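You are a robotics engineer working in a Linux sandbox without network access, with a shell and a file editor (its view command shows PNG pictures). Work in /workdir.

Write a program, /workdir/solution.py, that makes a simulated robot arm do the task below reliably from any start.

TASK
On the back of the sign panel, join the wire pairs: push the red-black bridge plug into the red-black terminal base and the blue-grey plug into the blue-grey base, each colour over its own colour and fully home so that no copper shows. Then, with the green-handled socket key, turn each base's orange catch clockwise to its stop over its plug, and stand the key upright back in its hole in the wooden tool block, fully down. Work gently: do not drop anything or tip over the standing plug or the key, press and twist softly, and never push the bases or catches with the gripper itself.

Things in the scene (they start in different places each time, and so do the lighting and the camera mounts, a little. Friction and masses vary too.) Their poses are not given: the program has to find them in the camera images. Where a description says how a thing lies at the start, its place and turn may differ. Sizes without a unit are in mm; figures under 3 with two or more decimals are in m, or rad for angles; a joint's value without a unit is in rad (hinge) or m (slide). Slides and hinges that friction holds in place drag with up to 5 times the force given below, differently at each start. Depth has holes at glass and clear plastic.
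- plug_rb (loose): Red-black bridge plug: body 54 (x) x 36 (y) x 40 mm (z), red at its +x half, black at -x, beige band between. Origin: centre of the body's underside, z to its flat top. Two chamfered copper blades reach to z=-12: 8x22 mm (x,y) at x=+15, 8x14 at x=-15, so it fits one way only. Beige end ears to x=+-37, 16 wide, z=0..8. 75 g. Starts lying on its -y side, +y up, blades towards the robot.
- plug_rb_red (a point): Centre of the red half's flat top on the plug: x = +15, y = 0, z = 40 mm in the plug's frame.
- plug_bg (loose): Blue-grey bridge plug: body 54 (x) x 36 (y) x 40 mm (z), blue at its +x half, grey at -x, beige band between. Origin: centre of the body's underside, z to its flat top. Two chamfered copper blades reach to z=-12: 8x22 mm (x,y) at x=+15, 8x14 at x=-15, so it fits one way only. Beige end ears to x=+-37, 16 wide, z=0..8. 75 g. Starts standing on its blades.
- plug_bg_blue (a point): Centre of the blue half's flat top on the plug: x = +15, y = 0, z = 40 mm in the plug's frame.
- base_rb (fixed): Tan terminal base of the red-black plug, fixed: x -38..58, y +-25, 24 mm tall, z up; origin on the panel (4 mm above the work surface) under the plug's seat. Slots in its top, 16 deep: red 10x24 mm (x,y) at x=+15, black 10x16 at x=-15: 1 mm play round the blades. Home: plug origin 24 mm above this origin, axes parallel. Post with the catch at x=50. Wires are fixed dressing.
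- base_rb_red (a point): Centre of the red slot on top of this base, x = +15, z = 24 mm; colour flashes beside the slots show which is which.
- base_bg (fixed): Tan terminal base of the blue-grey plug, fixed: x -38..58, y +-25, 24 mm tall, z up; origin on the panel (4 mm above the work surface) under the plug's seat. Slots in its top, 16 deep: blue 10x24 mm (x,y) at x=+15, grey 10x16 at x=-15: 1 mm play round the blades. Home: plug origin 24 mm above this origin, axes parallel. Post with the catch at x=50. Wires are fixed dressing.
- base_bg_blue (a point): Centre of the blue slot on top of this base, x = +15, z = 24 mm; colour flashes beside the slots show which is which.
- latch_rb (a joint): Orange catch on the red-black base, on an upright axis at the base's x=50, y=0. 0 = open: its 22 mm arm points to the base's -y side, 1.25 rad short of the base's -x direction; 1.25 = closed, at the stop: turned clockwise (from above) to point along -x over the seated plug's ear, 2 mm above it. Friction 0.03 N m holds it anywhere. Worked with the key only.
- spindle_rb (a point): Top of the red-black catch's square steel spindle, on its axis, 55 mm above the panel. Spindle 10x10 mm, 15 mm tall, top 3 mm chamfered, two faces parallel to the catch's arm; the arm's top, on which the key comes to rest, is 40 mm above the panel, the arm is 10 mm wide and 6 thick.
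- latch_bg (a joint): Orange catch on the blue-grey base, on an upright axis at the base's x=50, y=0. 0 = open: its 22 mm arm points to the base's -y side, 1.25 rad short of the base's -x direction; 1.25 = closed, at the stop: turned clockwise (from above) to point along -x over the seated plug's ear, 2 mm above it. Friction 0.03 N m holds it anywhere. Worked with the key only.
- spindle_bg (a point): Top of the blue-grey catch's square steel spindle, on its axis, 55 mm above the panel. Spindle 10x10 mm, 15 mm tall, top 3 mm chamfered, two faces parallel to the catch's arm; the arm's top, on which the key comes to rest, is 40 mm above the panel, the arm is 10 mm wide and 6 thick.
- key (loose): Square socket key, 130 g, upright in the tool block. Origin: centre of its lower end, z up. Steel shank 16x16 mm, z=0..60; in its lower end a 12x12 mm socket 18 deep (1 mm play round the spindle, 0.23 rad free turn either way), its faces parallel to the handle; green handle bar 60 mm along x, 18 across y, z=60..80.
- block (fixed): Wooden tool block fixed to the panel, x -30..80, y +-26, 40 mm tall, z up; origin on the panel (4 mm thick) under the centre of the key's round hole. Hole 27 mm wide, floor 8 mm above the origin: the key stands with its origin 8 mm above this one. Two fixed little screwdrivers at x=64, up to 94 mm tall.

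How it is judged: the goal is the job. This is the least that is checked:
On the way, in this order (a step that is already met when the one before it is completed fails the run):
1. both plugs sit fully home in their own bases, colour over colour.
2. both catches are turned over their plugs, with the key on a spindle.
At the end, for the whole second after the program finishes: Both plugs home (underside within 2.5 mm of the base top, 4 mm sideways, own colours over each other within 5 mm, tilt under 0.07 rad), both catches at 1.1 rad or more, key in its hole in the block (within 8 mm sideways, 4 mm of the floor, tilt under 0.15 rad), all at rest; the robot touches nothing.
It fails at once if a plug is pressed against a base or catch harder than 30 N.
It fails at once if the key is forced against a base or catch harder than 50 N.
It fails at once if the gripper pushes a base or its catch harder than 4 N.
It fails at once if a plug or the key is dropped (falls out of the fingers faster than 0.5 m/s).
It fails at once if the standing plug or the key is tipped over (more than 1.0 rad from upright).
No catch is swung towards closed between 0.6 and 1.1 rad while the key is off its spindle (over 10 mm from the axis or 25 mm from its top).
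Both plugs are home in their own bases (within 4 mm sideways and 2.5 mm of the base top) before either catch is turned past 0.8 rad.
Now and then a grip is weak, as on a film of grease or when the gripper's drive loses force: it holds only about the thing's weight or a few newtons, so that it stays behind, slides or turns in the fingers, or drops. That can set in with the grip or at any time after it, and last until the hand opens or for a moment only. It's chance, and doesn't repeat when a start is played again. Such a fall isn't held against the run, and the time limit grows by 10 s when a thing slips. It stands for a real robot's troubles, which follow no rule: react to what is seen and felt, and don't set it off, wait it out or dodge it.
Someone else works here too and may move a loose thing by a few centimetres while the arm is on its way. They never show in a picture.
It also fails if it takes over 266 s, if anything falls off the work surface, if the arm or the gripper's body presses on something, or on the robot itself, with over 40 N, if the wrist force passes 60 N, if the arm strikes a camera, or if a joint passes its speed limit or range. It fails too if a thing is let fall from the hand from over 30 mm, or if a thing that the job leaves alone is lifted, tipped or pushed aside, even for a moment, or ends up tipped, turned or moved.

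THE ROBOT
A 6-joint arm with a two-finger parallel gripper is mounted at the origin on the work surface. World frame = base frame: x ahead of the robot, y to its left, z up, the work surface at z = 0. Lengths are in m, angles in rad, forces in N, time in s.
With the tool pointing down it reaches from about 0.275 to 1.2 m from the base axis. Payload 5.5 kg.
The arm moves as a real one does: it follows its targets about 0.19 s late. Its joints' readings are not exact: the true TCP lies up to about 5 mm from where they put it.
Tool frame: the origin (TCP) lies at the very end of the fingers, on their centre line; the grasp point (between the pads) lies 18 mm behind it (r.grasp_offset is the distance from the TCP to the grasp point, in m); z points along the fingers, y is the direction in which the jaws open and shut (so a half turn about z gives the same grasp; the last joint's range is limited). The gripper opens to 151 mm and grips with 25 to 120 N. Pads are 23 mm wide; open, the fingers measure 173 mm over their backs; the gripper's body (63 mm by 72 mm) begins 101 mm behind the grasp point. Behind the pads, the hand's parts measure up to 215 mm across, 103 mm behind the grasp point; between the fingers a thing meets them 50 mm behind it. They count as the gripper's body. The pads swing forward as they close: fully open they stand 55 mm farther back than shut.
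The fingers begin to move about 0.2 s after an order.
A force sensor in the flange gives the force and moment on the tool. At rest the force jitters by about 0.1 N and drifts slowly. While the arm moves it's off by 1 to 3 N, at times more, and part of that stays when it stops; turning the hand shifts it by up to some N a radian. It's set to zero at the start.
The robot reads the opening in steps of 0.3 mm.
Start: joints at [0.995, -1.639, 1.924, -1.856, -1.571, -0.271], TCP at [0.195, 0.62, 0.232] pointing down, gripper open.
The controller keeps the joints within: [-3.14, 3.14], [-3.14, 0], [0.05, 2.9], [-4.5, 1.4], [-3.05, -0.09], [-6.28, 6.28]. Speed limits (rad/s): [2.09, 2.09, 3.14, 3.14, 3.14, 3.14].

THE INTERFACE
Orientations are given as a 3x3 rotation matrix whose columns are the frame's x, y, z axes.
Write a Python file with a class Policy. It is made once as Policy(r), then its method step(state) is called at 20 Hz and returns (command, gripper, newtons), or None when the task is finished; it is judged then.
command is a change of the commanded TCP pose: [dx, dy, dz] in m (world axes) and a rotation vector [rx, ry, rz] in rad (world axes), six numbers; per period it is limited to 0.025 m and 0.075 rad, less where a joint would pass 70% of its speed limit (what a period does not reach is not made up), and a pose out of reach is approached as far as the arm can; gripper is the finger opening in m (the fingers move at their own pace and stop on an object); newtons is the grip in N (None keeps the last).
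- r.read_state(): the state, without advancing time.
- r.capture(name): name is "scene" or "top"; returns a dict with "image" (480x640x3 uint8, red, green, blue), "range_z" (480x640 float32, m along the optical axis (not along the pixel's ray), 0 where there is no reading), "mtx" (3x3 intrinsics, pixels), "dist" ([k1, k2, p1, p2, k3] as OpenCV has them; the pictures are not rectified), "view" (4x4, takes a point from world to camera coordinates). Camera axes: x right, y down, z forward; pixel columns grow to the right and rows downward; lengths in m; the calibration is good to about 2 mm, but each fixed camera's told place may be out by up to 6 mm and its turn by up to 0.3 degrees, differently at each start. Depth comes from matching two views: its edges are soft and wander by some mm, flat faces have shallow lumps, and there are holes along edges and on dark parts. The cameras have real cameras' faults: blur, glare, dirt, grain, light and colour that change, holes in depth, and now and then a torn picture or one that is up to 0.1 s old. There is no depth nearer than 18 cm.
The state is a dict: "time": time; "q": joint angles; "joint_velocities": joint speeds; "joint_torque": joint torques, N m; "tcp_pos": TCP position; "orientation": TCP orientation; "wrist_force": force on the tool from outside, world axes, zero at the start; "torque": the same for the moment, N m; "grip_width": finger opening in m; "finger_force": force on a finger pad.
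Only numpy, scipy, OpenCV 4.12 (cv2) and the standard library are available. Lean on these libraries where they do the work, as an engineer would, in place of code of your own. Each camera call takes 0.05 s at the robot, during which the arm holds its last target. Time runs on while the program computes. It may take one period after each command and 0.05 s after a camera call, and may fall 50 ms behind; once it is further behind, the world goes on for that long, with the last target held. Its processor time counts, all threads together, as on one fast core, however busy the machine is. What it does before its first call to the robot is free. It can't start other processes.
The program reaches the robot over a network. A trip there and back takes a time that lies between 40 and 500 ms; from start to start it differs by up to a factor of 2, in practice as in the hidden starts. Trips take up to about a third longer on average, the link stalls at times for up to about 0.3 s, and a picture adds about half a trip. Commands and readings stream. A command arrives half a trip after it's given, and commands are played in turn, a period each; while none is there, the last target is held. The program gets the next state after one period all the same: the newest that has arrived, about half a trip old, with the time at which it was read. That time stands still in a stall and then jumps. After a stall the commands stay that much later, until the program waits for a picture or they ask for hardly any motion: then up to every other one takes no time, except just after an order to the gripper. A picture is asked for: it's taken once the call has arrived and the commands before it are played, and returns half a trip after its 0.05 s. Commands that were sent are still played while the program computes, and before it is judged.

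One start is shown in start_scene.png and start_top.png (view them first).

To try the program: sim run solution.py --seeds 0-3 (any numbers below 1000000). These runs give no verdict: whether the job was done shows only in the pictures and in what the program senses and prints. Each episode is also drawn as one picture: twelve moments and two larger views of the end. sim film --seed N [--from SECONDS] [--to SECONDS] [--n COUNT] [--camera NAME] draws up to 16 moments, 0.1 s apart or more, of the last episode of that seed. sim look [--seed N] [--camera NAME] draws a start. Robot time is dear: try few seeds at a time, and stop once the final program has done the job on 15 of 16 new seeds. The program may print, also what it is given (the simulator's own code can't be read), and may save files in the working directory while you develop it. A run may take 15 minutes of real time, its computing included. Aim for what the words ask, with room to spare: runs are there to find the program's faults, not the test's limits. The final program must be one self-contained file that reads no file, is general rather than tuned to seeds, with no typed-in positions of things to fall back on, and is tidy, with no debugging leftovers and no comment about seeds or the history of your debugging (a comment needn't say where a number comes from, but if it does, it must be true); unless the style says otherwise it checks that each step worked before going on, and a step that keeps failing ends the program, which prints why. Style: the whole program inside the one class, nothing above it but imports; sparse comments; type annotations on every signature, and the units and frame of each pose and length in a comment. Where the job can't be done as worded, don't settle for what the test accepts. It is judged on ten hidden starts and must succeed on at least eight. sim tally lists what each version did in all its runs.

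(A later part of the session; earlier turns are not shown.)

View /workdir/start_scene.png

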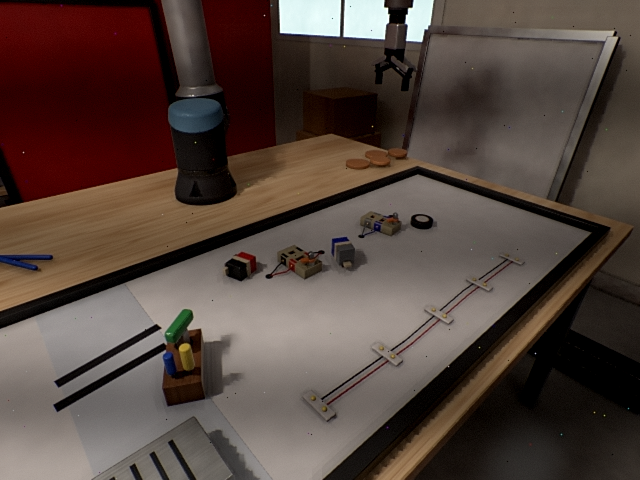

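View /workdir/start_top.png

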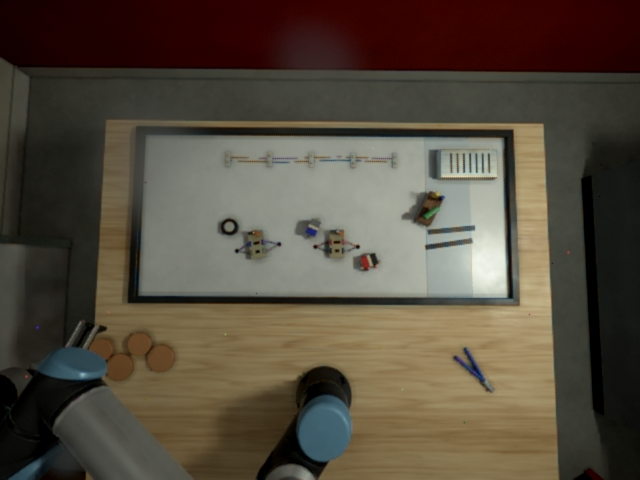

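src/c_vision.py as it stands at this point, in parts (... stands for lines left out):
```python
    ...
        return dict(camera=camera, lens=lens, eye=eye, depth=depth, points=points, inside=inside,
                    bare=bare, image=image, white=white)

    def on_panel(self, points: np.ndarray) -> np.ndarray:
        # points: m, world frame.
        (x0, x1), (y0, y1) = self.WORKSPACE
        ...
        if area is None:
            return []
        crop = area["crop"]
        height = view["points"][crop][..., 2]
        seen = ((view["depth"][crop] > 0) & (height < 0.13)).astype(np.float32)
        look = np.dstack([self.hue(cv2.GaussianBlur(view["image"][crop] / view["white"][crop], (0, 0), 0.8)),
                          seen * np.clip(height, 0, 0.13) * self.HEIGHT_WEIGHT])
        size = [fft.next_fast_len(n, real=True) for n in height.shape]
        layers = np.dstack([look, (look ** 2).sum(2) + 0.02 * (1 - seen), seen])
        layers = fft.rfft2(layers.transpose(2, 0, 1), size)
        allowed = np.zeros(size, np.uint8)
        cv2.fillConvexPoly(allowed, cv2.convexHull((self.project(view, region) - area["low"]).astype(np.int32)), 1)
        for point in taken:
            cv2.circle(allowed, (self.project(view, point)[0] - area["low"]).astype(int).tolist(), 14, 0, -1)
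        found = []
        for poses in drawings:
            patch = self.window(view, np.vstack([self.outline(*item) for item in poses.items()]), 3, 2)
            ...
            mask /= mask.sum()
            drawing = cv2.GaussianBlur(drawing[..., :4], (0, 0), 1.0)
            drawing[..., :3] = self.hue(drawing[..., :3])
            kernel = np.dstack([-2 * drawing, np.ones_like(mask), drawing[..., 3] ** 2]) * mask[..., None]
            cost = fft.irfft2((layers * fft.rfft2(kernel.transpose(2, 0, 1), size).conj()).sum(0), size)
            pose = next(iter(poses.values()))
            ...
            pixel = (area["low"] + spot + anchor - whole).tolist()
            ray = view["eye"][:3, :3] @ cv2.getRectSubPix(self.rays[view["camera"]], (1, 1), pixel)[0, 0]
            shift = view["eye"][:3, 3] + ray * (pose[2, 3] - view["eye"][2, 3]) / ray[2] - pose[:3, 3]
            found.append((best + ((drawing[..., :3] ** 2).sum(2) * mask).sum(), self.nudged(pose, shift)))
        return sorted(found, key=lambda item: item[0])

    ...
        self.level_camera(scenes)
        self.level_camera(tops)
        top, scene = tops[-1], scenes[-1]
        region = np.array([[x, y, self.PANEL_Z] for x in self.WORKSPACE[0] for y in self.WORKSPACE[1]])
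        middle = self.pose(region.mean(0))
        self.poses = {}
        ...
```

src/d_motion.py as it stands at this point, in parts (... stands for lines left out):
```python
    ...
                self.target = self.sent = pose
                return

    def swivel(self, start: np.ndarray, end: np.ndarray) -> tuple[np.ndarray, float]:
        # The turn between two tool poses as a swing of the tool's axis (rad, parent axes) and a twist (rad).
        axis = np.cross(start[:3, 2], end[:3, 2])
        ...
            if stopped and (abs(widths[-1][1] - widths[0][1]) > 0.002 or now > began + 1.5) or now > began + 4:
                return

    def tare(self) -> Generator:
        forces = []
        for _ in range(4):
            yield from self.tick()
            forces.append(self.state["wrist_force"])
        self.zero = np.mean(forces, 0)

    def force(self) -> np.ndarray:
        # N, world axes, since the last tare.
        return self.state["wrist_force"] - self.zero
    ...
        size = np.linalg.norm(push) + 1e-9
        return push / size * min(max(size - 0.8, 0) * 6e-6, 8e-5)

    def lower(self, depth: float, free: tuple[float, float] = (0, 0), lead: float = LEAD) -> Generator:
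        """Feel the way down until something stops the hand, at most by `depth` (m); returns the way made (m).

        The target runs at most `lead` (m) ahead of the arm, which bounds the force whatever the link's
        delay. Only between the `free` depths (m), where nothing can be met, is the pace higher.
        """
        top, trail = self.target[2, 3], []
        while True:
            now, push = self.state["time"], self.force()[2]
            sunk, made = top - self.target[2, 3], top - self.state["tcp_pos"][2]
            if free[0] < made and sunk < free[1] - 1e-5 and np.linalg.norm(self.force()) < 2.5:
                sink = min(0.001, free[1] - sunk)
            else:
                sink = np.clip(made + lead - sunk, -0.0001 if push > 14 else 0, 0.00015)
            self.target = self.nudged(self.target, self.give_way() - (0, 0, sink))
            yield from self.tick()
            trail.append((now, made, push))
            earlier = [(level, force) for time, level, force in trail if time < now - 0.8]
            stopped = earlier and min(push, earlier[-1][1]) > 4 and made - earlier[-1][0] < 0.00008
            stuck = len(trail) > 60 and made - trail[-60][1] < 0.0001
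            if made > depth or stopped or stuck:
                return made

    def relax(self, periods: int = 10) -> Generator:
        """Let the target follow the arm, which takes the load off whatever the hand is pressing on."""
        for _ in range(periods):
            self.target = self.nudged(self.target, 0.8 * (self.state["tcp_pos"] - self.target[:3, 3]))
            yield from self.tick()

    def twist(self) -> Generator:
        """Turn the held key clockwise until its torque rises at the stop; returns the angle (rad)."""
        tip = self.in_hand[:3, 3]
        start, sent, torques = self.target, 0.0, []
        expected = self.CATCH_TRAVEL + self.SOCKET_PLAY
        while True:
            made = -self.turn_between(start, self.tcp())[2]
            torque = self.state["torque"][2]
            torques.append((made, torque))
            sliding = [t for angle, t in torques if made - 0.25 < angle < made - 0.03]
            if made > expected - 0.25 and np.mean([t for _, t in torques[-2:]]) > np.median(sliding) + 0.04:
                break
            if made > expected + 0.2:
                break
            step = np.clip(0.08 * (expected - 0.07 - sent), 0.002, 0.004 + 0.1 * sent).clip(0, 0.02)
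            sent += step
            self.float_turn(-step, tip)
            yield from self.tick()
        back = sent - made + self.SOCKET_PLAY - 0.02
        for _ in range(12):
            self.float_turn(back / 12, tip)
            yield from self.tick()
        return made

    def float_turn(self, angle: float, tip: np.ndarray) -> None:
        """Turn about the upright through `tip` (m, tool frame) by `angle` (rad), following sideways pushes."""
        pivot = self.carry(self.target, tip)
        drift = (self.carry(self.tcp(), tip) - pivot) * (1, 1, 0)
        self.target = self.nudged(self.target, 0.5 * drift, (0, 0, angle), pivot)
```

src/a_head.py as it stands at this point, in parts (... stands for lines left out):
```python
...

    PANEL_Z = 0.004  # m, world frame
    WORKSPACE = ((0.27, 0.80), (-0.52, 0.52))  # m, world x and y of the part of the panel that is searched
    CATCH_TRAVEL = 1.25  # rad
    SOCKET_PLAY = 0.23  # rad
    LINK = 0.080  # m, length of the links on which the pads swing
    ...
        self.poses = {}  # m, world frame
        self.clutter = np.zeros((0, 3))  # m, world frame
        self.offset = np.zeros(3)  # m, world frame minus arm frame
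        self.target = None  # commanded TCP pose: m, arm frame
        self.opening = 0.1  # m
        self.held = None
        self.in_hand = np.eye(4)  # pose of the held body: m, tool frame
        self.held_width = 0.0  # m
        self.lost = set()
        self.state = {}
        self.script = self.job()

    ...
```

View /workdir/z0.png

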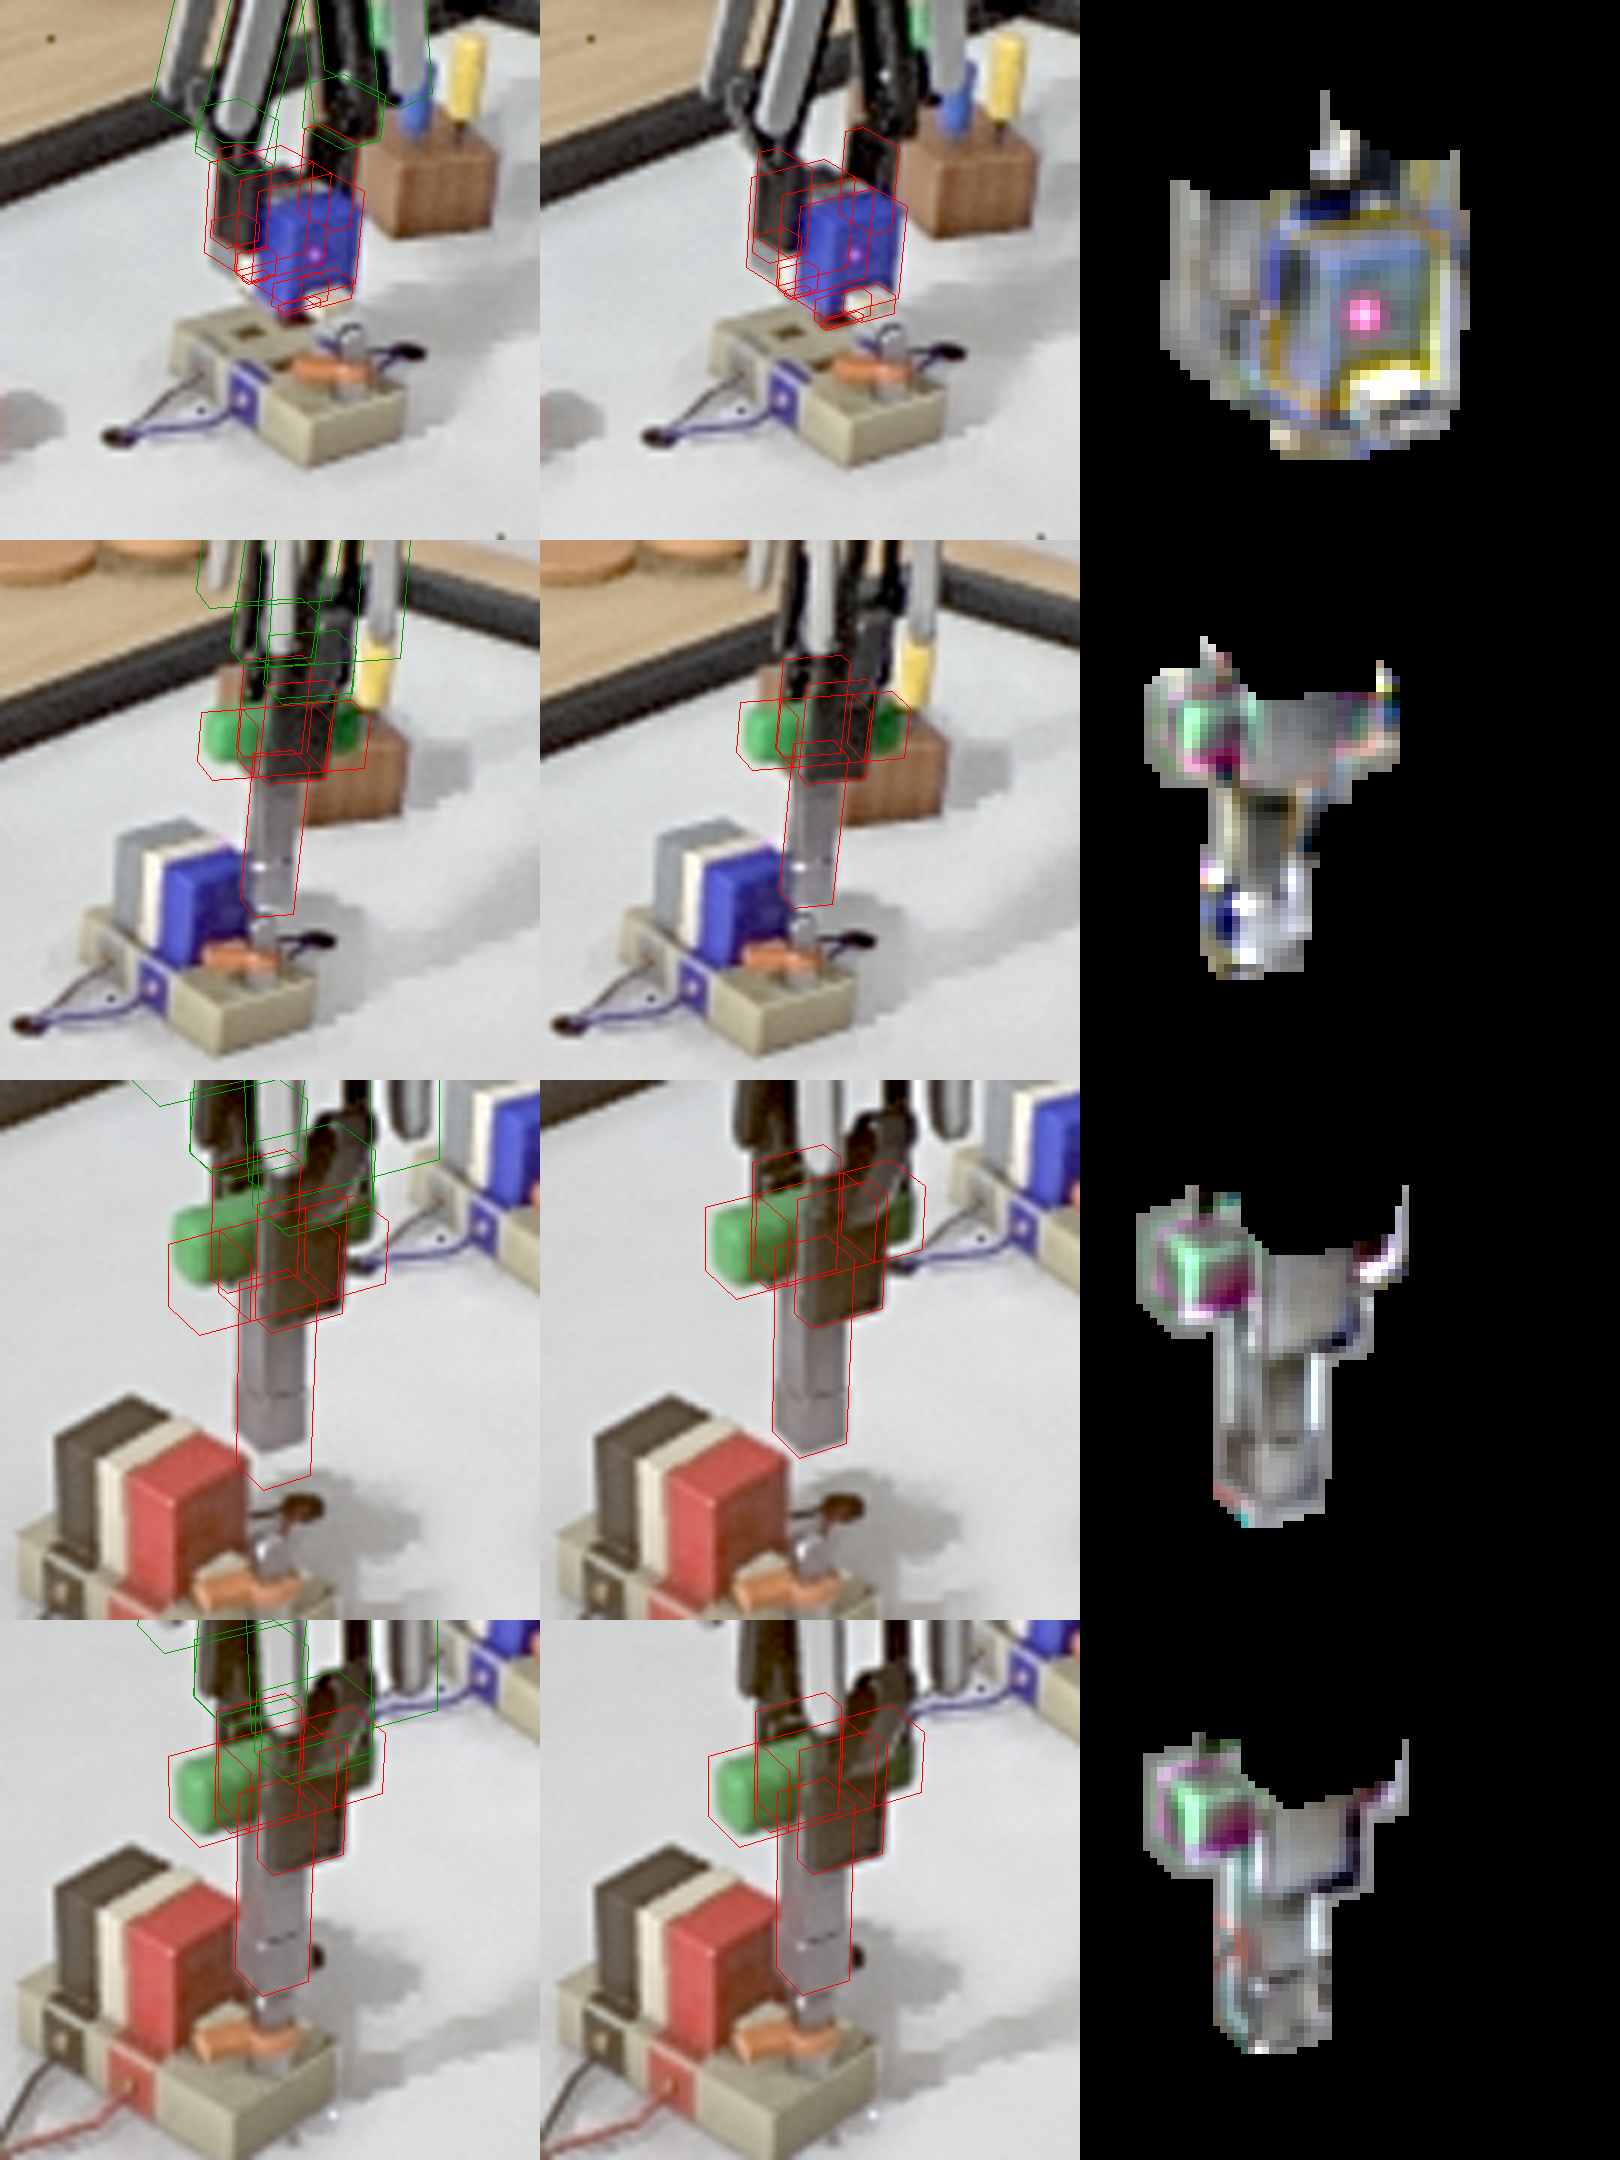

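```bash
cd /workdir; python3 - <<'E'
import pickle
log,_=pickle.load(open('e/r_75457.pkl','rb'));last=0
for l in log:
    if abs(l['finger_force']-last)>6: print(round(l['time'],2),l['what'][-25:],round(l['finger_force']),round(l['grip_width']*1e3,1),end=' | ');last=l['finger_force']
s=open('src/c_vision.py').read()
a=s.index('        height = view["points"][crop][..., 2]');b=s.index('        layers = fft.rfft2')
s=s[:a]+'''        height = view["points"][crop][..., 2]
        clear = (view["depth"][crop] == 0) | (height < 0.13)
        if "hand" in self.poses:
            clear &= self.render(area, dict(hand=self.poses["hand"]))[1] == 0
        seen = (clear & (view["depth"][crop] > 0)).astype(np.float32)
        clear = clear.astype(np.float32)
        colour = self.hue(cv2.GaussianBlur(view["image"][crop] / view["white"][crop], (0, 0), 0.8))
        look = np.dstack([colour * clear[..., None], seen * np.clip(height, 0, 0.13) * self.HEIGHT_WEIGHT])
        size = [fft.next_fast_len(n, real=True) for n in height.shape]
        # The squared difference from a drawing, as a sum of correlations; what can't be seen has a fixed cost.
        layers = np.dstack([look, (look ** 2).sum(2) + 0.02 * (1 - seen) + 0.04 * (1 - clear), seen, clear])
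'''+s[b:]
s=s.replace('''drawing[..., 3] ** 2]) * mask[..., None]''','''drawing[..., 3] ** 2,
                                (drawing[..., :3] ** 2).sum(2)]) * mask[..., None]''').replace("best + ((drawing[..., :3] ** 2).sum(2) * mask).sum()","best")
open('src/c_vision.py','w').write(s)

s=open('src/d_motion.py').read()
a=s.index('    def tick(');b=s.index('    def swivel(')
s=s[:a]+'''    def tick(self) -> Generator:
        """Let one period pass, minding the load."""
        yield
        if self.held and self.state["finger_force"] < 0.8 * self.GRIP:
            self.weak = True
        if self.held and self.state["grip_width"] < 0.008:
            name, self.held = self.held, None
            self.lost.add(name)
            raise RuntimeError(f"{name} slipped out of the fingers")

    def settle(self) -> Generator:
        """Wait for the arm to arrive; if it comes to rest elsewhere, that is where its target is."""
        began, marks = self.state["time"], [self.tcp()]
        while True:
            yield from self.tick()
            now, pose = self.state["time"], self.tcp()
            if (np.linalg.norm((pose - self.target)[:3, 3]) < 0.0004 and np.abs(pose - marks[-1]).max() < 0.001
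                    and np.linalg.norm((pose - marks[-1])[:3, 3]) < 0.00015
                    and np.linalg.norm(self.turn_between(pose, self.target)) < 0.002):
                return
            marks.append(pose)
            resting = len(marks) > 12 and np.abs(pose - marks[-12]).max() < 0.0002
            if now > began + (1.5 if resting else 4):
                self.target = self.sent = pose
                return

'''+s[b:]
a=s.index('    def tare(');b=s.index('    def force(')
s=s[:a]+'''    def tare(self) -> Generator:
        forces = []
        for _ in range(4):
            yield from self.tick()
            forces.append(self.state["wrist_force"])
        self.zero, self.sag = np.mean(forces, 0), self.state["tcp_pos"] - self.target[:3, 3]

'''+s[b:]
a=s.index('    def lower(')
s=s[:a]+'''    def lower(self, depth: float, free: tuple[float, float] = (0, 0), lead: float = LEAD) -> Generator:
        """Feel the way down, at most by `depth` (m); returns the way made (m) and whether it ended firmly.

        The target runs at most `lead` (m) ahead of the arm, which bounds the force whatever the link's
        delay. Only between the `free` depths (m), where nothing can be met, is the pace higher.
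        """
        top, trail, onset = self.target[2, 3], [], 0.0
        while True:
            now, push = self.state["time"], self.force()[2]
            sunk, made = top - self.target[2, 3], top - self.state["tcp_pos"][2]
            if free[0] < made and sunk < free[1] - 1e-5 and np.linalg.norm(self.force()) < 2.5:
                sink = min(0.001, free[1] - sunk)
            else:
                sink = np.clip(made + lead - sunk, -0.0001 if push > 12 else 0, 0.00015)
            self.target = self.nudged(self.target, self.give_way() - (0, 0, sink))
            yield from self.tick()
            trail.append((now, made, push))
            onset = onset if push > 2.5 else made
            earlier = [(level, force) for time, level, force in trail if time < now - 0.8]
            stopped = earlier and min(push, earlier[-1][1]) > 4 and made - earlier[-1][0] < 0.00008
            if stopped or len(trail) > 60 and made - trail[-60][1] < 0.0001:
                return made, made - onset < 0.002
            # Moving on against a steady push for longer than a chamfer lasts, the fingers are sliding.
            if made > depth or made - onset > 0.0035:
                return made, False

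    def relax(self, periods: int) -> Generator:
        """Let the target follow the arm, which takes the load off whatever the hand is pressing on."""
        for _ in range(periods):
            self.target = self.nudged(self.target, 0.8 * (self.state["tcp_pos"] - self.sag - self.target[:3, 3]))
            yield from self.tick()

    def twist(self, expected: float, doubt: float) -> Generator:
        """Turn the held key clockwise to a stop `expected` +- `doubt` (rad) away; True if it was felt."""
        start, sent, trail, felt = self.target, 0.0, [], False
        while not felt:
            made = -self.turn_between(start, self.tcp())[2]
            if made > expected + doubt + 0.1 or self.state["grip_width"] > self.held_width + 0.004:
                break
            trail.append((made, self.state["torque"][2]))
            sliding = [torque for angle, torque in trail if made - 0.15 < angle < made - 0.025]
            felt = (made > expected - doubt - 0.15 and len(sliding) > 2
                    and np.mean([torque for _, torque in trail[-3:]]) > np.median(sliding) + 0.028)
            step = np.clip(0.1 * (expected - doubt - sent), 0.002, min(0.004 + 0.1 * sent, 0.02))
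            step = step if sent - made < 12 * step + 0.005 or step > 0.002 else 0
            sent += step
            self.float_turn(-step)
            yield from self.tick()
        self.say("twist", made, felt, np.median([t for _, t in trail[-25:]]) - trail[0][1], trail[-1][1] - trail[0][1])  # DEV
        for _ in range(12):
            self.float_turn((sent - made + self.SOCKET_PLAY) / 12)
            yield from self.tick()
        return felt

    def float_turn(self, angle: float) -> None:
        """Turn about the held key's own upright axis by `angle` (rad), following sideways pushes."""
        pivot = (self.target @ self.in_hand)[:3, 3]
        drift = ((self.tcp() @ self.in_hand)[:3, 3] - self.sag - pivot) * (1, 1, 0)
        self.target = self.nudged(self.target, 0.5 * drift, (0, 0, angle), pivot)

'''
open('src/d_motion.py','w').write(s)

s=open('src/e_task.py').read()
s=s.replace('''        local = self.carry(np.linalg.inv(hand), points[np.abs(points - hand[:3, 3]).max(1) < 0.2])
        return min((np.abs(local @ part["normals"].T - part["middles"]) - part["widths"]).max(1).min(initial=1)
                   for part in self.hand_model(width))''','''        local = self.carry(np.linalg.inv(hand), points[np.abs(points - hand[:3, 3]).max(1) < 0.2])
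        parts = self.hand_model(width)
        lowest = min(self.carry(hand, part["corners"])[:, 2].min() for part in parts) - self.PANEL_Z
        return min(lowest, *((np.abs(local @ part["normals"].T - part["middles"]) - part["widths"]).max(1).min(initial=1)
                             for part in parts))''')
s=s.replace("if cost - 4 < best:","if cost - 4 < best and (goal @ grasp)[2, 2] < -0.5:")
a=s.index('        slips = [(0, 0, 0)');b=s.index('    def still_there(')
s=s[:a]+'''        slips = [(0, 0, 0), (0, 0.007, 0), (0, -0.007, 0)]
        if misfit > 0.18 or self.weak:
            slips += [(0, 0.014, 0), *((0, 0.003, turn) for turn in (-0.9, -0.4, 0.4, 0.9))]
        loose, loose_misfit = best([np.r_[x[:3], slip] for slip in slips],
                                   (0.004, 0.004, height_error, 0.003, 0.008, 0.15))
        self.say("load free", loose * 1000, loose_misfit)  # DEV
        if min(misfit, loose_misfit) > self.MISFIT:
            raise RuntimeError(f"can't make out {name} in the hand")
        if loose_misfit < misfit - 0.012 and (np.hypot(loose[3], loose[4]) > 0.003 or abs(loose[5]) > 0.06):
            x, self.weak = loose, True
            self.say("SLIPPED")  # DEV
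        self.offset, self.in_hand = self.offset + x[:3], seated(x)

'''+s[b:]
s=s.replace('thorough: bool = False) -> bool:','thorough: bool = False) -> None:').replace("; False if it has slipped there.",".")
s=s[:s.index('    def still_there(')]+'''    def still_there(self, name: str, views: list[dict]) -> bool:
        """Check that a loose body lies where it was last seen; if not, follow it."""
        old = self.poses[name]
        pose, misfit = self.fit_resting(views, name, old)
        self.say("check", name, (pose - old)[:3, 3] * 1000, self.turn_between(old, pose), misfit)  # DEV
        if name != "key":
            found = self.search(views[0], self.spun(name, old), self.square(old[:3, 3], 0.07))
            other, other_misfit = self.best_fit(views, name, found, 2)
            self.say("other", name, (other - old)[:3, 3] * 1000, self.turn_between(old, other), other_misfit)  # DEV
            if other_misfit < misfit - 0.01:
                pose, misfit = other, other_misfit
        if misfit > self.MISFIT:
            self.lost.add(name)
            raise RuntimeError(f"{name} is not where it was")
        if np.linalg.norm((pose - old)[:3, 3]) < 0.003 and np.linalg.norm(self.turn_between(old, pose)) < 0.08:
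            return True
        self.poses[name] = pose
        return False

    def rise_above(self, name: str, seat: np.ndarray, heights: tuple[float, ...]) -> float:
        """How far (m) a body is seen above a seat (world pose, m), trying from each height (m); inf if it isn't there."""
        def place(x: np.ndarray) -> dict[str, np.ndarray]:
            return {name: self.nudged(seat, x[:3], x[3:])}
        views = self.look()
        x, misfit = min((self.fit(views, place, (0.0007, 0.0007, 0.01, 0.04, 0.04, 0.04), guess=(0, 0, height, 0, 0, 0))
                         for height in heights), key=lambda item: item[1])
        self.say("rise", name, x * 1000, misfit)  # DEV
        return x[2] if misfit < self.MISFIT and np.hypot(x[3], x[4]) < 0.1 else np.inf

    def catch_angle(self, pair: str, views: list[dict]) -> float:
        """The catch's angle (rad from open) that best explains the pictures."""
        name, misfits = "base_" + pair, {}
        for angle in np.linspace(0, self.CATCH_TRAVEL, 11):
            self.models[name] = self.base_model(*self.COLOURS[pair], angle)
            misfits[angle] = self.fit_resting(views, name, self.poses[name], blurs=(0.7,))[1]
        self.say("catch", np.array(list(misfits.values())))  # DEV
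        angle = min(misfits, key=misfits.get)
        self.models[name] = self.base_model(*self.COLOURS[pair], angle)
        return angle

    def rests(self, name: str) -> list[np.ndarray]:
        # The ways a body can rest on a level surface, as poses (m) over a point of that surface.
        if name == "key":
            return [self.pose((0, 0, 0.009), (side * np.pi / 2, 0, 0)) for side in (1, -1)] + [self.pose()]
        return [self.pose((0, 0, 0.018), (side * np.pi / 2, 0, 0)) for side in (1, -1)] + [
            self.pose((0, 0, 0.012)), self.pose((0, 0, 0.04), (np.pi, 0, 0))]

    def seats(self, name: str) -> list[np.ndarray]:
        # World poses (m) of the places made for a body; the first is where it belongs in the end.
        if name == "key":
            return [self.poses["block"] @ self.pose((0, 0, 0.008))] + [
                self.poses["base_" + pair] @ self.pose((0.05, 0, 0.04)) for pair in self.COLOURS]
        return [self.poses[name.replace("plug", "base")] @ self.pose((0, 0, 0.024))]

    def relocate(self, name: str, views: list[dict]) -> None:
        """Find a body that may have fallen anywhere, in any attitude; views: scene, then top."""
        def settle_in(start: np.ndarray, blurs: tuple, spread: tuple) -> tuple[np.ndarray, float]:
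            middle = self.outline(name, start).mean(0)
            x, misfit = self.fit(views, lambda x: {name: self.nudged(start, x[:3], x[3:], middle)}, spread, blurs)
            return self.nudged(start, x[:3], x[3:], middle), misfit
        self.poses.pop(name, None)
        region, top = self.panel_corners(), views[1]
        found = []
        for rest in self.rests(name):
            drawings = self.spun(name, self.pose(region.mean(0)) @ rest)
            found += self.search(top, drawings, region + rest[:3, 3])[:3]
        starts = []
        for _, pose in sorted(found, key=lambda item: item[0])[:5]:
            pose = self.search(top, [{name: pose}], self.square(pose[:3, 3], 0.015))[0][1]
            ray = top["eye"][:3, 3] - pose[:3, 3]
            starts += [self.nudged(pose, ray * lift / ray[2]) for lift in (0, 0.012, 0.024)]
        for seat in self.seats(name):
            starts += ([drawing[name] for drawing in self.spun(name, seat, 12)[:6]] if name == "key"
                       else [seat, self.nudged(seat, (0, 0, 0.012))])
        level, free = (0.01, 0.01, 0.0003, 0.003, 0.003, 0.3), (0.01, 0.01, 0.006, 0.2, 0.2, 0.3)
        rough = sorted((settle_in(start, (2.0, 2.0, 1.4, 1.0), level) for start in starts), key=lambda item: item[1])
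        flat, leaning = (min((settle_in(pose, (2.0, 1.4, 1.4, 1.0, 0.7, 0.7, 0.7), spread) for pose, _ in rough[:4]),
                             key=lambda item: item[1]) for spread in (level, free))
        pose, misfit = leaning if leaning[1] < flat[1] - 0.015 else flat
        self.say("relocated", name, pose[:3].ravel(), flat[1], leaning[1])  # DEV
        self.poses[name] = pose
        if misfit > self.MISFIT:
            raise RuntimeError(f"can't find {name}")
        self.lost.discard(name)

    # ---------------------------------------------------------------- handling

    def free_spot(self, near: np.ndarray, room: float, but: str | None = None) -> np.ndarray:
        # The point of the panel (m, world frame) nearest to `near` with `room` (m) to spare all round.
        (x0, x1), (y0, y1) = self.WORKSPACE
        grid = np.mgrid[x0 + 0.13:x1 - 0.08:0.01, y0 + 0.15:y1 - 0.15:0.01].reshape(2, -1).T
        space = KDTree(self.obstacles(but)[::3, :2]).query(grid, distance_upper_bound=room)[0]
        cost = np.linalg.norm(grid - near[:2], axis=1) - 20 * np.minimum(space, room)
        return np.r_[grid[cost.argmin()], self.PANEL_Z]

    def touch_panel(self) -> Generator:
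        """Find the height offset between the arm frame and the world frame with the finger tips."""
        middle = np.mean([pose[:3, 3] for name, pose in self.poses.items() if name[:4] in ("plug", "base")], 0)
        self.opening, gap = 0.02, 0.007
        hand = self.hand()
        hand[:3, 3] = self.free_spot(middle, 0.09) + (0, 0, gap - self.pad_retreat(self.opening))
        yield from self.travel(self.nudged(hand, (0, 0, 0.008)))
        yield from self.fingers(self.opening)
        yield from self.move(hand, speed=0.04)
        yield from self.tare()
        made, firm = yield from self.lower(2 * gap)
        self.say("touch", (made - gap) * 1000, self.force())  # DEV
        yield from self.lift(0.015)
        if not firm or made < 0.0003:
            raise RuntimeError("the panel is not felt where it is seen")
        self.upright_offset = made - gap

    def grip(self, name: str, grasp: np.ndarray, width: float) -> Generator:
        """Come down to a grasp (TCP pose: m, body frame) and close on the body's `width` (m)."""
        hand, opening = self.poses[name] @ grasp, self.opening
        yield from self.move(hand, speed=0.08)
        yield from self.tare()
        for _ in range(3):
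            yield from self.fingers(0.0)
            self.say("gripped", self.state["grip_width"], self.state["finger_force"], self.force())  # DEV
            fits = abs(self.state["grip_width"] - width + 0.002) < 0.004
            if fits and self.state["finger_force"] > 0.85 * self.GRIP:
                self.held, self.held_width, self.weak = name, self.state["grip_width"], False
                yield from self.relax(2)
                self.in_hand = np.linalg.inv(self.nudged(hand, (0, 0, (self.hand() - hand)[2, 3]))) @ self.poses[name]
                return
            yield from self.fingers(opening)
            if not fits:
                break
        self.lost.add(name)
        raise RuntimeError(f"the fingers get no proper hold of {name}")

    def pick(self, name: str, goals: list[np.ndarray], limit: float = 9.0) -> Generator:
        """Grip and raise a body so that it can go to one of the goals (m, world frame); returns that goal."""
        self.offset = np.r_[self.offset[:2], self.upright_offset]
        for _ in range(5):
            choice = self.plan(name, goals, limit)
            if choice is None:
                return None
            grasp, width, self.opening, goal = choice
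            hand = self.poses[name] @ grasp
            near = [other for other in self.unseated - {name}
                    if np.linalg.norm((self.poses[other] - hand)[:3, 3]) < 0.15]
            top = max(self.outline(body, self.poses[body])[:, 2].max() for body in [name, *near])
            yield from self.travel(self.nudged(hand, (0, 0, top + 0.022 - hand[2, 3])))
            yield from self.fingers(self.opening)
            views = self.look()
            self.sight_pads(views)
            if all([self.still_there(body, views) for body in [name, *near]]):
                yield from self.grip(name, grasp, width)
                yield from self.lift(0.04)
                return goal
        raise RuntimeError(f"{name} keeps moving")

    def hand_for(self, pose: np.ndarray, height: float = 0.0) -> np.ndarray:
        # TCP pose that puts the held body `height` (m) above a pose; m, world frame.
        return self.nudged(pose, (0, 0, height)) @ np.linalg.inv(self.in_hand)

    def hold_at(self, pose: np.ndarray, level_only: bool = False) -> None:
        # Take the held body to be at the height of this world pose (m), as a contact has just shown.
        body = self.hand() @ self.in_hand
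        self.in_hand = np.linalg.inv(self.hand()) @ self.nudged(body, (0, 0, (pose - body)[2, 3]))

    def insert(self, seat: np.ndarray, depth: float, free: tuple[float, float] = (0, 0)) -> Generator:
        """Lower the held body, by sight and feel, into a seat (world pose, m) whose mouth lies `depth` (m) higher.

        free: depths (m) below the mouth between which nothing can be met.
        """
        name, gap = self.held, 0.0025
        yield from self.travel(self.hand_for(seat, depth + 0.026))
        leaning = self.target[2, 2] > -0.9
        cameras = ("scene", "top") if leaning else ("scene",)
        self.sight_load(self.look(cameras), 0.002 if leaning else 0.0004, True)
        if self.clearance(self.hand_for(seat), self.held_width + 0.002, self.obstacles(name)) < 0.001:
            raise RuntimeError(f"{name} sits too badly in the hand")
        yield from self.move(self.hand_for(seat, depth + 0.006), speed=0.06)
        self.sight_load(self.look(cameras), 0.0004)
        # The camera is least sure along its line of sight, so that is where later tries go.
        sight = (self.scene_eye - seat[:3, 3]) * (1, 1, 0)
        for aside in (0, 0, 0.0025, -0.0025):
            aim = self.nudged(seat, aside * sight / np.linalg.norm(sight))
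            yield from self.move(self.hand_for(aim, depth + gap), speed=0.03)
            yield from self.tare()
            before = self.target  # DEV
            made, firm = yield from self.lower(gap + depth + 0.0035, (0, 0) if self.weak else tuple(gap + np.array(free)))
            self.say("lowered", (made - gap - depth) * 1000, firm, (self.target - before)[:2, 3] * 1000, self.force(), self.weak)  # DEV
            yield from self.relax(4)
            seated = abs(made - gap - depth) < 0.003
            if not firm or self.weak:
                self.weak = True
                seated = self.rise_above(name, seat, (0, depth / 2, depth)) < 0.004
            if seated:
                self.hold_at(seat)
                return
            if made < gap + 0.007 or not firm:
                self.hold_at(self.nudged(seat, (0, 0, depth)))
            yield from self.lift(max(depth + 0.005 - (self.hand() @ self.in_hand - seat)[2, 3], 0.004), 0.03)
            yield from self.settle()
            self.sight_load(self.look(), 0.0003, True)
        raise RuntimeError(f"{name} does not go in")

    def let_go(self, pose: np.ndarray) -> Generator:
        # pose: where the held body now rests; m, world frame.
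        name, self.held = self.held, None
        self.poses[name] = pose
        room = self.clearance(self.hand(), self.held_width + 0.018, self.obstacles(name))
        yield from self.fingers(self.held_width + (0.018 if room > 0.005 else 0.006))

    def set_down(self, pose: np.ndarray, margin: float) -> Generator:
        """Lay the held body on the panel at a world pose (m), feeling for it over the last `margin` (m)."""
        name = self.held
        yield from self.travel(self.hand_for(pose, margin))
        yield from self.tare()
        yield from self.lower(margin + 0.005, lead=1.6 * self.LEAD)
        yield from self.relax(6)
        yield from self.let_go(pose)
        yield from self.lift(0.06)
        self.lost.add(name)

    def handy_rests(self, name: str, yaws: tuple[float, ...] = (0,)) -> list[np.ndarray]:
        # World poses (m) on a free spot, lying with the lower end towards the robot (turned by `yaws`, rad).
        spot = self.free_spot(self.poses[name][:3, 3], 0.11, name)
        outward = np.arctan2(spot[1], spot[0])
        return [self.pose(spot, (0, 0, outward + yaw + side * np.pi / 2)) @ rest
                for yaw in yaws for side, rest in zip((1, -1), self.rests(name))]

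    def fetch(self, name: str, goals: list[np.ndarray], limit: float = 9.0) -> Generator:
        """Pick a body up for one of the goals (m, world frame), first laying it down better if need be."""
        for _ in range(3):
            if (yield from self.pick(name, goals, limit)) is not None:
                return
            if name == "key" and (yield from self.pick(name, self.key_poses(self.seats(name)[0], 12))) is not None:
                yield from self.stow_key()
                continue
            rest = yield from self.pick(name, self.handy_rests(name))
            if rest is None:
                break
            yield from self.set_down(rest, 0.006)
            yield from self.take_stock()
        raise RuntimeError(f"there is no way to grip {name}")

    def key_poses(self, seat: np.ndarray, count: int) -> list[np.ndarray]:
        # The key's world pose (m) in a seat at each of `count` yaws.
        return [drawing["key"] for drawing in self.spun("key", seat, count)]

    def handiest(self, goals: list[np.ndarray], extra: float = 0.0) -> np.ndarray:
        """The world pose (m) for the held body that is easy to reach and to see, with `extra` rad still to turn."""
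        points = self.obstacles(self.held)

        def cost(goal: np.ndarray) -> float:
            hand, sight = self.hand_for(goal), (self.scene_eye - goal[:3, 3])[:2]
            twist = self.swivel(self.hand(), hand)[1]
            wound = abs(self.state["q"][5] + twist + extra)
            broadside = abs(hand[:2, 1] @ sight) / np.linalg.norm(sight)
            room = min(self.clearance(hand, self.held_width + 0.006, points), 0.008)
            return abs(twist) + 0.3 * wound + 9 * (wound > 4.8) - 4 * broadside - 1000 * room
        return min(goals, key=cost)

    # ---------------------------------------------------------------- the job

    def leave_home(self, name: str, seat: np.ndarray) -> Generator:
        """Let go of a body in its seat (world pose, m), draw back and check that it is fully down."""
        yield from self.let_go(seat)
        yield from self.lift(0.06)
        yield from self.settle()
        if abs(self.rise_above(name, seat, (0, 0.006, 0.012))) > (0.0035 if name == "key" else 0.0022):
            self.lost.add(name)
            raise RuntimeError(f"{name} is not fully down")

    def is_home(self, name: str) -> bool:
        seat, pose = self.seats(name)[0], self.poses[name]
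        turn = self.turn_between(seat, pose)
        return (self.held != name and np.linalg.norm((pose - seat)[:2, 3]) < 0.005 and abs((pose - seat)[2, 3]) < 0.0025
                and (pose[2, 2] > 0.99 if name == "key" else np.linalg.norm(turn) < 0.15))

    def seat_plug(self, pair: str) -> Generator:
        name = "plug_" + pair
        seat = self.seats(name)[0]
        if not self.is_home(name):
            yield from self.fetch(name, [seat])
            yield from self.insert(seat, 0.012)
            yield from self.leave_home(name, seat)
        self.unseated.discard(name)

    def stow_key(self) -> Generator:
        seat = self.handiest(self.key_poses(self.seats("key")[0], 12))
        yield from self.insert(seat, 0.032, (0.003, 0.029))
        yield from self.leave_home("key", seat)

    def return_key(self) -> Generator:
        if not self.is_home("key"):
            if not self.held:
                yield from self.fetch("key", self.key_poses(self.seats("key")[0], 12))
            yield from self.stow_key()

    def close_catch(self, pair: str) -> Generator:
        start = self.catches[pair]
        if start >= self.CATCH_TRAVEL:
            return
        spindle = self.poses["base_" + pair] @ self.pose((0.05, 0, 0.04), (0, 0, self.CATCH_TRAVEL - start))
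        if not self.held:
            yield from self.fetch("key", self.key_poses(spindle, 4), 0)
        seat = self.handiest(self.key_poses(spindle, 4), 1.5)
        yield from self.insert(seat, 0.015, (0.005, 0.012))
        if self.weak:
            yield from self.regrip_key(seat)
        yield from self.lift(0.001, 0.01)
        yield from self.settle()
        self.catches[pair] = None
        felt = yield from self.twist(self.CATCH_TRAVEL - start + self.SOCKET_PLAY + 0.04, 0.2 if start else 0.07)
        yield from self.settle()
        if self.weak:
            yield from self.regrip_key(self.hand() @ self.in_hand @ self.pose((0, 0, -0.001)))
        yield from self.lift(0.045, 0.08)
        yield from self.settle()
        if self.catch_angle(pair, self.look()) < 0.95 or not felt:
            raise RuntimeError(f"the {'-'.join(self.COLOURS[pair])} catch has not reached its stop")
        self.catches[pair] = self.CATCH_TRAVEL

    def regrip_key(self, seat: np.ndarray) -> Generator:
        """Take a fresh hold of the key while a spindle holds it up at this world pose (m)."""
        yield from self.let_go(seat)
        grasp, width, _ = min(self.grasps("key"), key=lambda item: np.abs(seat @ item[0] - self.hand()).sum())
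        yield from self.grip("key", grasp, width)

    def take_stock(self) -> Generator:
        """Draw the arm out of both cameras' way, and look for whatever is lost or in doubt."""
        if not self.lost and None not in self.catches.values():
            return
        yield from self.lift(0.05)
        hand = self.hand()
        aside = self.nudged(hand, turn=self.swivel(hand, self.pose(rotvec=(np.pi, 0, 0)))[0])
        aside[:3, 3] = self.ASIDE * np.array([1, 1 if hand[1, 3] > 0 else -1, 1])
        yield from self.move(aside)
        views = self.look(("scene", "top"))
        for name in sorted(self.lost):
            self.relocate(name, views)
        for pair, angle in self.catches.items():
            if angle is None:
                self.catches[pair] = self.catch_angle(pair, views)

    def recover(self) -> Generator:
        """Get back to a known state: the hand empty and everything located."""
        yield from self.settle()
        if self.held:
            yield from self.lift(0.03, 0.06)
        if self.held == "key":
            yield from self.stow_key()
        elif self.held:
            body = self.hand() @ self.in_hand
            spot = self.free_spot(body[:3, 3], 0.09, self.held)
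            rests = [self.pose(spot, (0, 0, yaw)) @ rest for rest in self.rests(self.held)[:3]
                     for yaw in np.linspace(0, 2 * np.pi, 12, endpoint=False)]
            yield from self.set_down(min(rests, key=lambda rest: np.linalg.norm(self.turn_between(body, rest))
                                         + 9 * (self.hand_for(rest)[2, 2] > -0.5)), 0.02)
        yield from self.take_stock()

    def persist(self, action: Callable[..., Generator], *arguments: str) -> Generator:
        """Carry out a step; after a setback, recover and try again a few times."""
        title = " ".join([action.__name__.replace("_", " "), *arguments])
        for attempt in range(5):
            try:
                if attempt:
                    yield from self.recover()
                yield from action(*arguments)
                return
            except RuntimeError as trouble:
                print(f"{self.state['time']:.0f} s, {title}: {trouble}")
        raise RuntimeError(f"the step '{title}' keeps failing")

    def job(self) -> Generator:
        for _ in range(3):
            views = [self.photo(camera) for camera in ("scene", "top") * 2]
            if self.survey(views[::2], views[1::2]):
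                break
        else:
            raise RuntimeError("can't make out the things on the panel")
        self.scene_eye = views[0]["eye"][:3, 3]
        self.say("survey", self.misfits, {n: p[:2, 3].round(3).tolist() for n, p in self.poses.items()})  # DEV
        yield from self.persist(self.touch_panel)
        for pair in ("bg", "rb"):
            yield from self.persist(self.seat_plug, pair)
        for pair in ("bg", "rb"):
            yield from self.persist(self.close_catch, pair)
        yield from self.persist(self.return_key)
        print(f"Done at {self.state['time']:.0f} s")
'''
s=s.replace(", level_only: bool = False","")
open('src/e_task.py','w').write(s)
s=open('src/c_vision.py').read()
s=s.replace("region = np.array([[x, y, self.PANEL_Z] for x in self.WORKSPACE[0] for y in self.WORKSPACE[1]])","region = self.panel_corners()")
s=s.replace("    def on_panel(","""    def panel_corners(self) -> np.ndarray:
        # m, world frame.
        return np.array([[x, y, self.PANEL_Z] for x, y in itertools.product(*self.WORKSPACE)])

    def on_panel(""")
open('src/c_vision.py','w').write(s)
s=open('src/a_head.py').read()
s=s.replace('''        self.lost = set()
''','''        self.weak = False  # the present grip has been felt or seen to give
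        self.lost = set()
        self.unseated = {"plug_rb", "plug_bg"}
        self.catches = dict(rb=0.0, bg=0.0)  # rad from open; None while in doubt
        self.zero = np.zeros(3)  # N, world axes: the force read with nothing touched
        self.sag = np.zeros(3)  # m, world axes: the arm's place minus its target with nothing touched
''').replace('''        self.target = None ''','''        self.upright_offset = 0.0  # m, the offset's z with the hand upright
        self.scene_eye = np.zeros(3)  # m, world frame
        self.target = self.sent = None ''').replace("    CATCH_TRAVEL","    ASIDE = (0.22, 0.60, 0.22)  # m, world frame, y on either side: the TCP where the arm hides nothing\n    CATCH_TRAVEL",1)
open('src/a_head.py','w').write(s)
E
sed -i 's/LIMIT = 200/LIMIT = 262/' src/z_dev.py; sh mk.sh; sim run dev.py --seeds 3-6 | tee o.txt | grep -v -E "survey|load|other"
```

```text
13.33 touch_panel/lower 7 20.2 | 14.48 ug/pick/travel/move/glide 1 20.2 | 19.38 seat_plug/pick/fingers 60 33.9 | 19.62 seat_plug/pick/relax 20 35.3 | 19.68 seat_plug/pick/lift/glide 5 36.0 | 20.18 seat_plug/pick/lift/glide 66 33.3 | 40.29 seat_plug/release/fingers 52 33.9 | 40.34 seat_plug/release/fingers 0 41.0 | 49.74 seat_plug/pick/fingers 62 52.1 | 71.33 seat_plug/release/fingers 18 53.8 | 71.38 t_plug/release/lift/glide 0 57.1 | 78.87 close_catch/pick/fingers 60 14.4 | 81.87 rt/aim/travel/move/settle 38 15.8 | 126.27 close_catch/insert/lower 64 15.8 | seed 3: ran (156.13 s, 7.55 s of it while the program computed)
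  peaks (forces smoothed over 0.04 s; joint_speed as a share of its limit): {'wrist_N': 25.48, 'joint_speed': 0.56}; upsets: ['plug_rb was moved 25 mm at 5.8 s']
  printed:
    14.1 touch -1.325 [-5.613  0.799 16.912]
    16.5 pads [-2.449 -1.725] 0.157
    16.5 check plug_bg [-0.039  0.094  0.   ] [0.    0.    0.002] 0.155
    16.5 check plug_rb [-12.237  21.153   0.   ] [0.    0.    0.001] 0.121
    18.1 pads [-0.021 -0.371] 0.159
    18.1 check plug_bg [0.077 0.    0.   ] [0.    0.    0.001] 0.159
    18.1 check plug_rb [0.002 0.049 0.   ] [ 0.    -0.    -0.004] 0.128
    21.5 gripped 0.034 60.062 [-1.454  1.303  7.667]
    40.7 lowered -0.051 True [-0.285 -0.05 ] [-2.891 -0.707 11.736] False
    42.9 rise plug_bg [ 0.081  0.09   0.3   -5.763 13.204  5.069] 0.138
    45.8 pads [-0.614  2.071] 0.103
    45.8 check plug_rb [ 0.214 -0.196  0.   ] [ 0.    -0.     0.005] 0.141
    49.1 gripped 0.052 62.904 [0.989 0.417 7.548]
    69.7 lowered -0.522 True [-0.209  0.128] [-2.666  1.729  8.977] False
    71.8 rise plug_rb [  0.081   0.097   0.545  -6.664 -10.978 -10.055] 0.136
    75.4 pads [-0.19   1.126] 0.152
    75.4 check key [ 0.72  -1.903  0.   ] [0.    0.    0.007] 0.159
    78.4 gripped 0.014 60.68 [-1.407 -0.956  7.525]
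    94.7 lowered 0.061 True [ 0.012 -0.142] [-1.891 -0.497  9.71 ] False
    104.4 twist 1.577 True 0.116 0.147
    107.2 catch [0.155 0.154 0.155 0.155 0.154 0.152 0.149 0.147 0.145 0.144 0.142]
    123.1 lowered -0.072 True [-0.309  0.08 ] [-3.484  0.656 10.318] False
    133.2 twist 1.596 True 0.147 0.184
    135.9 catch [0.156 0.155 0.155 0.155 0.156 0.155 0.154 0.151 0.148 0.146 0.146]
    152.0 lowered 0.254 True [-0.22  -0.144] [-2.842 -1.698 12.628] False
    154.2 rise key [ -0.068  -0.042  -0.475  -4.052  14.456 -11.502] 0.185
    Done at 154 s
    /workdir/e/r_75457.pkl
seed 4: ran (152.97 s, 8.87 s of it while the program computed)
  peaks (forces smoothed over 0.04 s; joint_speed as a share of its limit): {'wrist_N': 24.69, 'joint_speed': 0.62}
  printed:
    14.6 touch -1.376 [-4.656  2.002 15.266]
    17.2 pads [-2.95  -4.139] 0.106
    17.2 check plug_bg [-0.196  0.233  0.   ] [0.    0.    0.001] 0.146
    20.3 gripped 0.034 60.785 [-1.351  0.279  6.426]
    40.8 lowered 3.54 False [0. 0.] [-0.048 -0.163  2.721] True
    41.0 rise plug_bg [-0.15  -0.182  0.108  2.481 29.792 14.703] 0.178
    43.4 rise plug_bg [  0.013   0.032   0.222   8.726  16.097 -19.402] 0.158
    46.1 pads [-0.399  1.251] 0.145
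    46.1 check plug_rb [0.181 0.133 0.   ] [ 0. -0. -0.] 0.157
    49.5 gripped 0.052 63.043 [0.997 0.668 7.795]
    69.3 lowered -0.302 True [-0.314  0.264] [-2.54   2.007 12.813] False
    71.4 rise plug_rb [ 0.328  0.308  0.132 -8.103 -6.119 -8.909] 0.128
    75.3 pads [-5.153  1.688] 0.153
    75.3 check key [-0.276  0.149  0.   ] [0.    0.    0.001] 0.161
    78.4 gripped 0.014 60.692 [-0.85   1.736  7.238]
    93.8 lowered -0.053 True [-0.285 -0.104] [-2.803  0.487 10.254] False
    103.0 twist 1.562 True 0.001 0.04
    105.6 catch [0.195 0.195 0.195 0.195 0.195 0.194 0.193 0.191 0.189 0.187 0.185]
    120.8 lowered 0.158 True [-0.222  0.076] [-2.691  0.968 10.446] False
    131.1 twist 1.604 True 0.069 0.098
    133.8 catch [0.155 0.154 0.155 0.155 0.154 0.152 0.151 0.149 0.147 0.145 0.144]
    148.9 lowered 0.303 True [-0.336  0.27 ] [-3.359  2.632 12.72 ] False
    151.0 rise key [  0.138   0.375   0.448   6.613  -4.565 -15.941] 0.167
    Done at 151 s
    /workdir/e/r_70437.pkl
seed 5: ran (147.58 s, 9.32 s of it while the program computed)
  peaks (forces smoothed over 0.04 s; joint_speed as a share of its limit): {'wrist_N': 23.95, 'joint_speed': 0.52}
  printed:
    12.8 touch -1.469 [-4.968  0.147 15.871]
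    16.0 pads [-2.407 -1.128] 0.167
    16.0 check plug_bg [-0.56   0.407  0.   ] [ 0.     0.    -0.002] 0.159
    19.0 gripped 0.034 60.001 [-1.346  1.216  7.901]
    37.1 lowered -0.146 True [-0.287 -0.018] [-2.63  -0.246  9.777] False
    39.1 rise plug_bg [-0.026  0.011  0.635 -3.927  8.281 -0.868] 0.142
    41.7 pads [-1.148  5.283] 0.12
    41.7 check plug_rb [0.077 0.082 0.   ] [-0.     0.    -0.002] 0.142
    44.9 gripped 0.052 62.754 [1.675 0.28  8.114]
    63.0 lowered -0.453 True [-0.341  0.185] [-2.498  0.756 11.415] False
    65.0 rise plug_rb [  0.168   0.203   0.279 -14.437 -12.262 -22.315] 0.161
    67.8 pads [ 2.31  -4.387] 0.106
    67.8 check key [ 0.043 -0.234  0.   ] [0.    0.    0.006] 0.15
    70.7 gripped 0.014 60.804 [-1.057 -0.858  6.503]
    85.8 lowered -0.18 True [-0.034 -0.435] [-1.727 -1.237  9.926] False
    95.5 twist 1.582 True -0.088 -0.04
    98.2 catch [0.175 0.174 0.175 0.177 0.176 0.175 0.172 0.169 0.167 0.165 0.163]
    112.0 lowered 0.317 True [-0.226  0.044] [-2.93   0.747 11.001] False
    121.7 twist 1.588 True -0.05 -0.014
    124.2 catch [0.163 0.162 0.161 0.162 0.162 0.161 0.16  0.16  0.159 0.158 0.157]
    138.2 lowered 0.235 True [-0.221 -0.197] [-2.61  -2.174 11.787] False
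    140.2 rise key [ 0.002  0.009  4.931  1.122 11.462 -8.001] 0.226
    140 s, return key: key is not fully down
    143.6 relocated key [-0.995  0.098 -0.     0.468 -0.098 -0.995 -0.     0.409 -0.    -0.     1.     0.012] 0.153 0.16
    Done at 144 s
    /workdir/e/r_74076.pkl
seed 6: ran (147.42 s, 8.05 s of it while the program computed)
  peaks (forces smoothed over 0.04 s; joint_speed as a share of its limit): {'wrist_N': 24.02, 'joint_speed': 0.61}
  printed:
    14.0 touch -1.459 [-4.91   0.222 15.653]
    16.4 pads [-4.834  0.688] 0.094
    16.4 check plug_bg [-0.192  0.163  0.   ] [ 0.     0.    -0.005] 0.151
    16.4 check plug_rb [-0.008  0.005  0.   ] [0.    0.    0.001] 0.148
    19.7 gripped 0.034 59.974 [-1.213  0.363  5.747]
    36.9 lowered -0.325 True [-0.351  0.147] [-3.006  1.397 10.283] False
    39.0 rise plug_bg [-0.213 -0.189  0.405  4.651 17.801  7.168] 0.128
    41.9 pads [0. 0.] inf
    41.9 check plug_rb [-0.028  0.297  0.   ] [-0.    -0.    -0.005] 0.147
    45.0 gripped 0.052 63.06 [ 1.134 -1.04   5.671]
    64.2 lowered -0.494 True [-0.297  0.103] [-2.819  0.317 10.152] False
    66.2 rise plug_rb [  0.194   0.161   0.327  -8.583 -13.146   5.39 ] 0.143
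    69.4 pads [-3.92   2.565] 0.128
    69.4 check key [ 1.013 -0.914  0.   ] [0.    0.    0.002] 0.144
    72.7 gripped 0.018 4.127 [ 0.282 -0.013  0.259]
    74.2 gripped 0.014 60.688 [-2.857 -1.094  8.489]
    89.6 lowered -0.366 True [-0.277  0.096] [-2.868  0.882  9.888] False
    99.4 twist 1.578 True 0.383 0.418
    102.4 catch [0.145 0.146 0.147 0.146 0.146 0.146 0.145 0.143 0.14  0.136 0.133]
    116.8 lowered 0.3 True [-0.285  0.065] [-2.885  0.615  9.945] False
    125.5 twist 1.544 True 0.323 0.35
    128.2 catch [0.135 0.136 0.136 0.137 0.138 0.137 0.135 0.133 0.13  0.126 0.124]
    143.3 lowered 0.388 True [-0.176 -0.124] [-2.434 -1.617 12.309] False
    145.5 rise key [  0.277   0.22   -0.604 -12.912  -1.147  -0.69 ] 0.144
    Done at 145 s
    /workdir/e/r_72930.pkl
seed 3 drawn, picture: /workdir/pics/film_19_3.png
seed 4 drawn, picture: /workdir/pics/film_19_4.png
seed 5 drawn, picture: /workdir/pics/film_19_5.png
seed 6 drawn, picture: /workdir/pics/film_19_6.png
4 run
```

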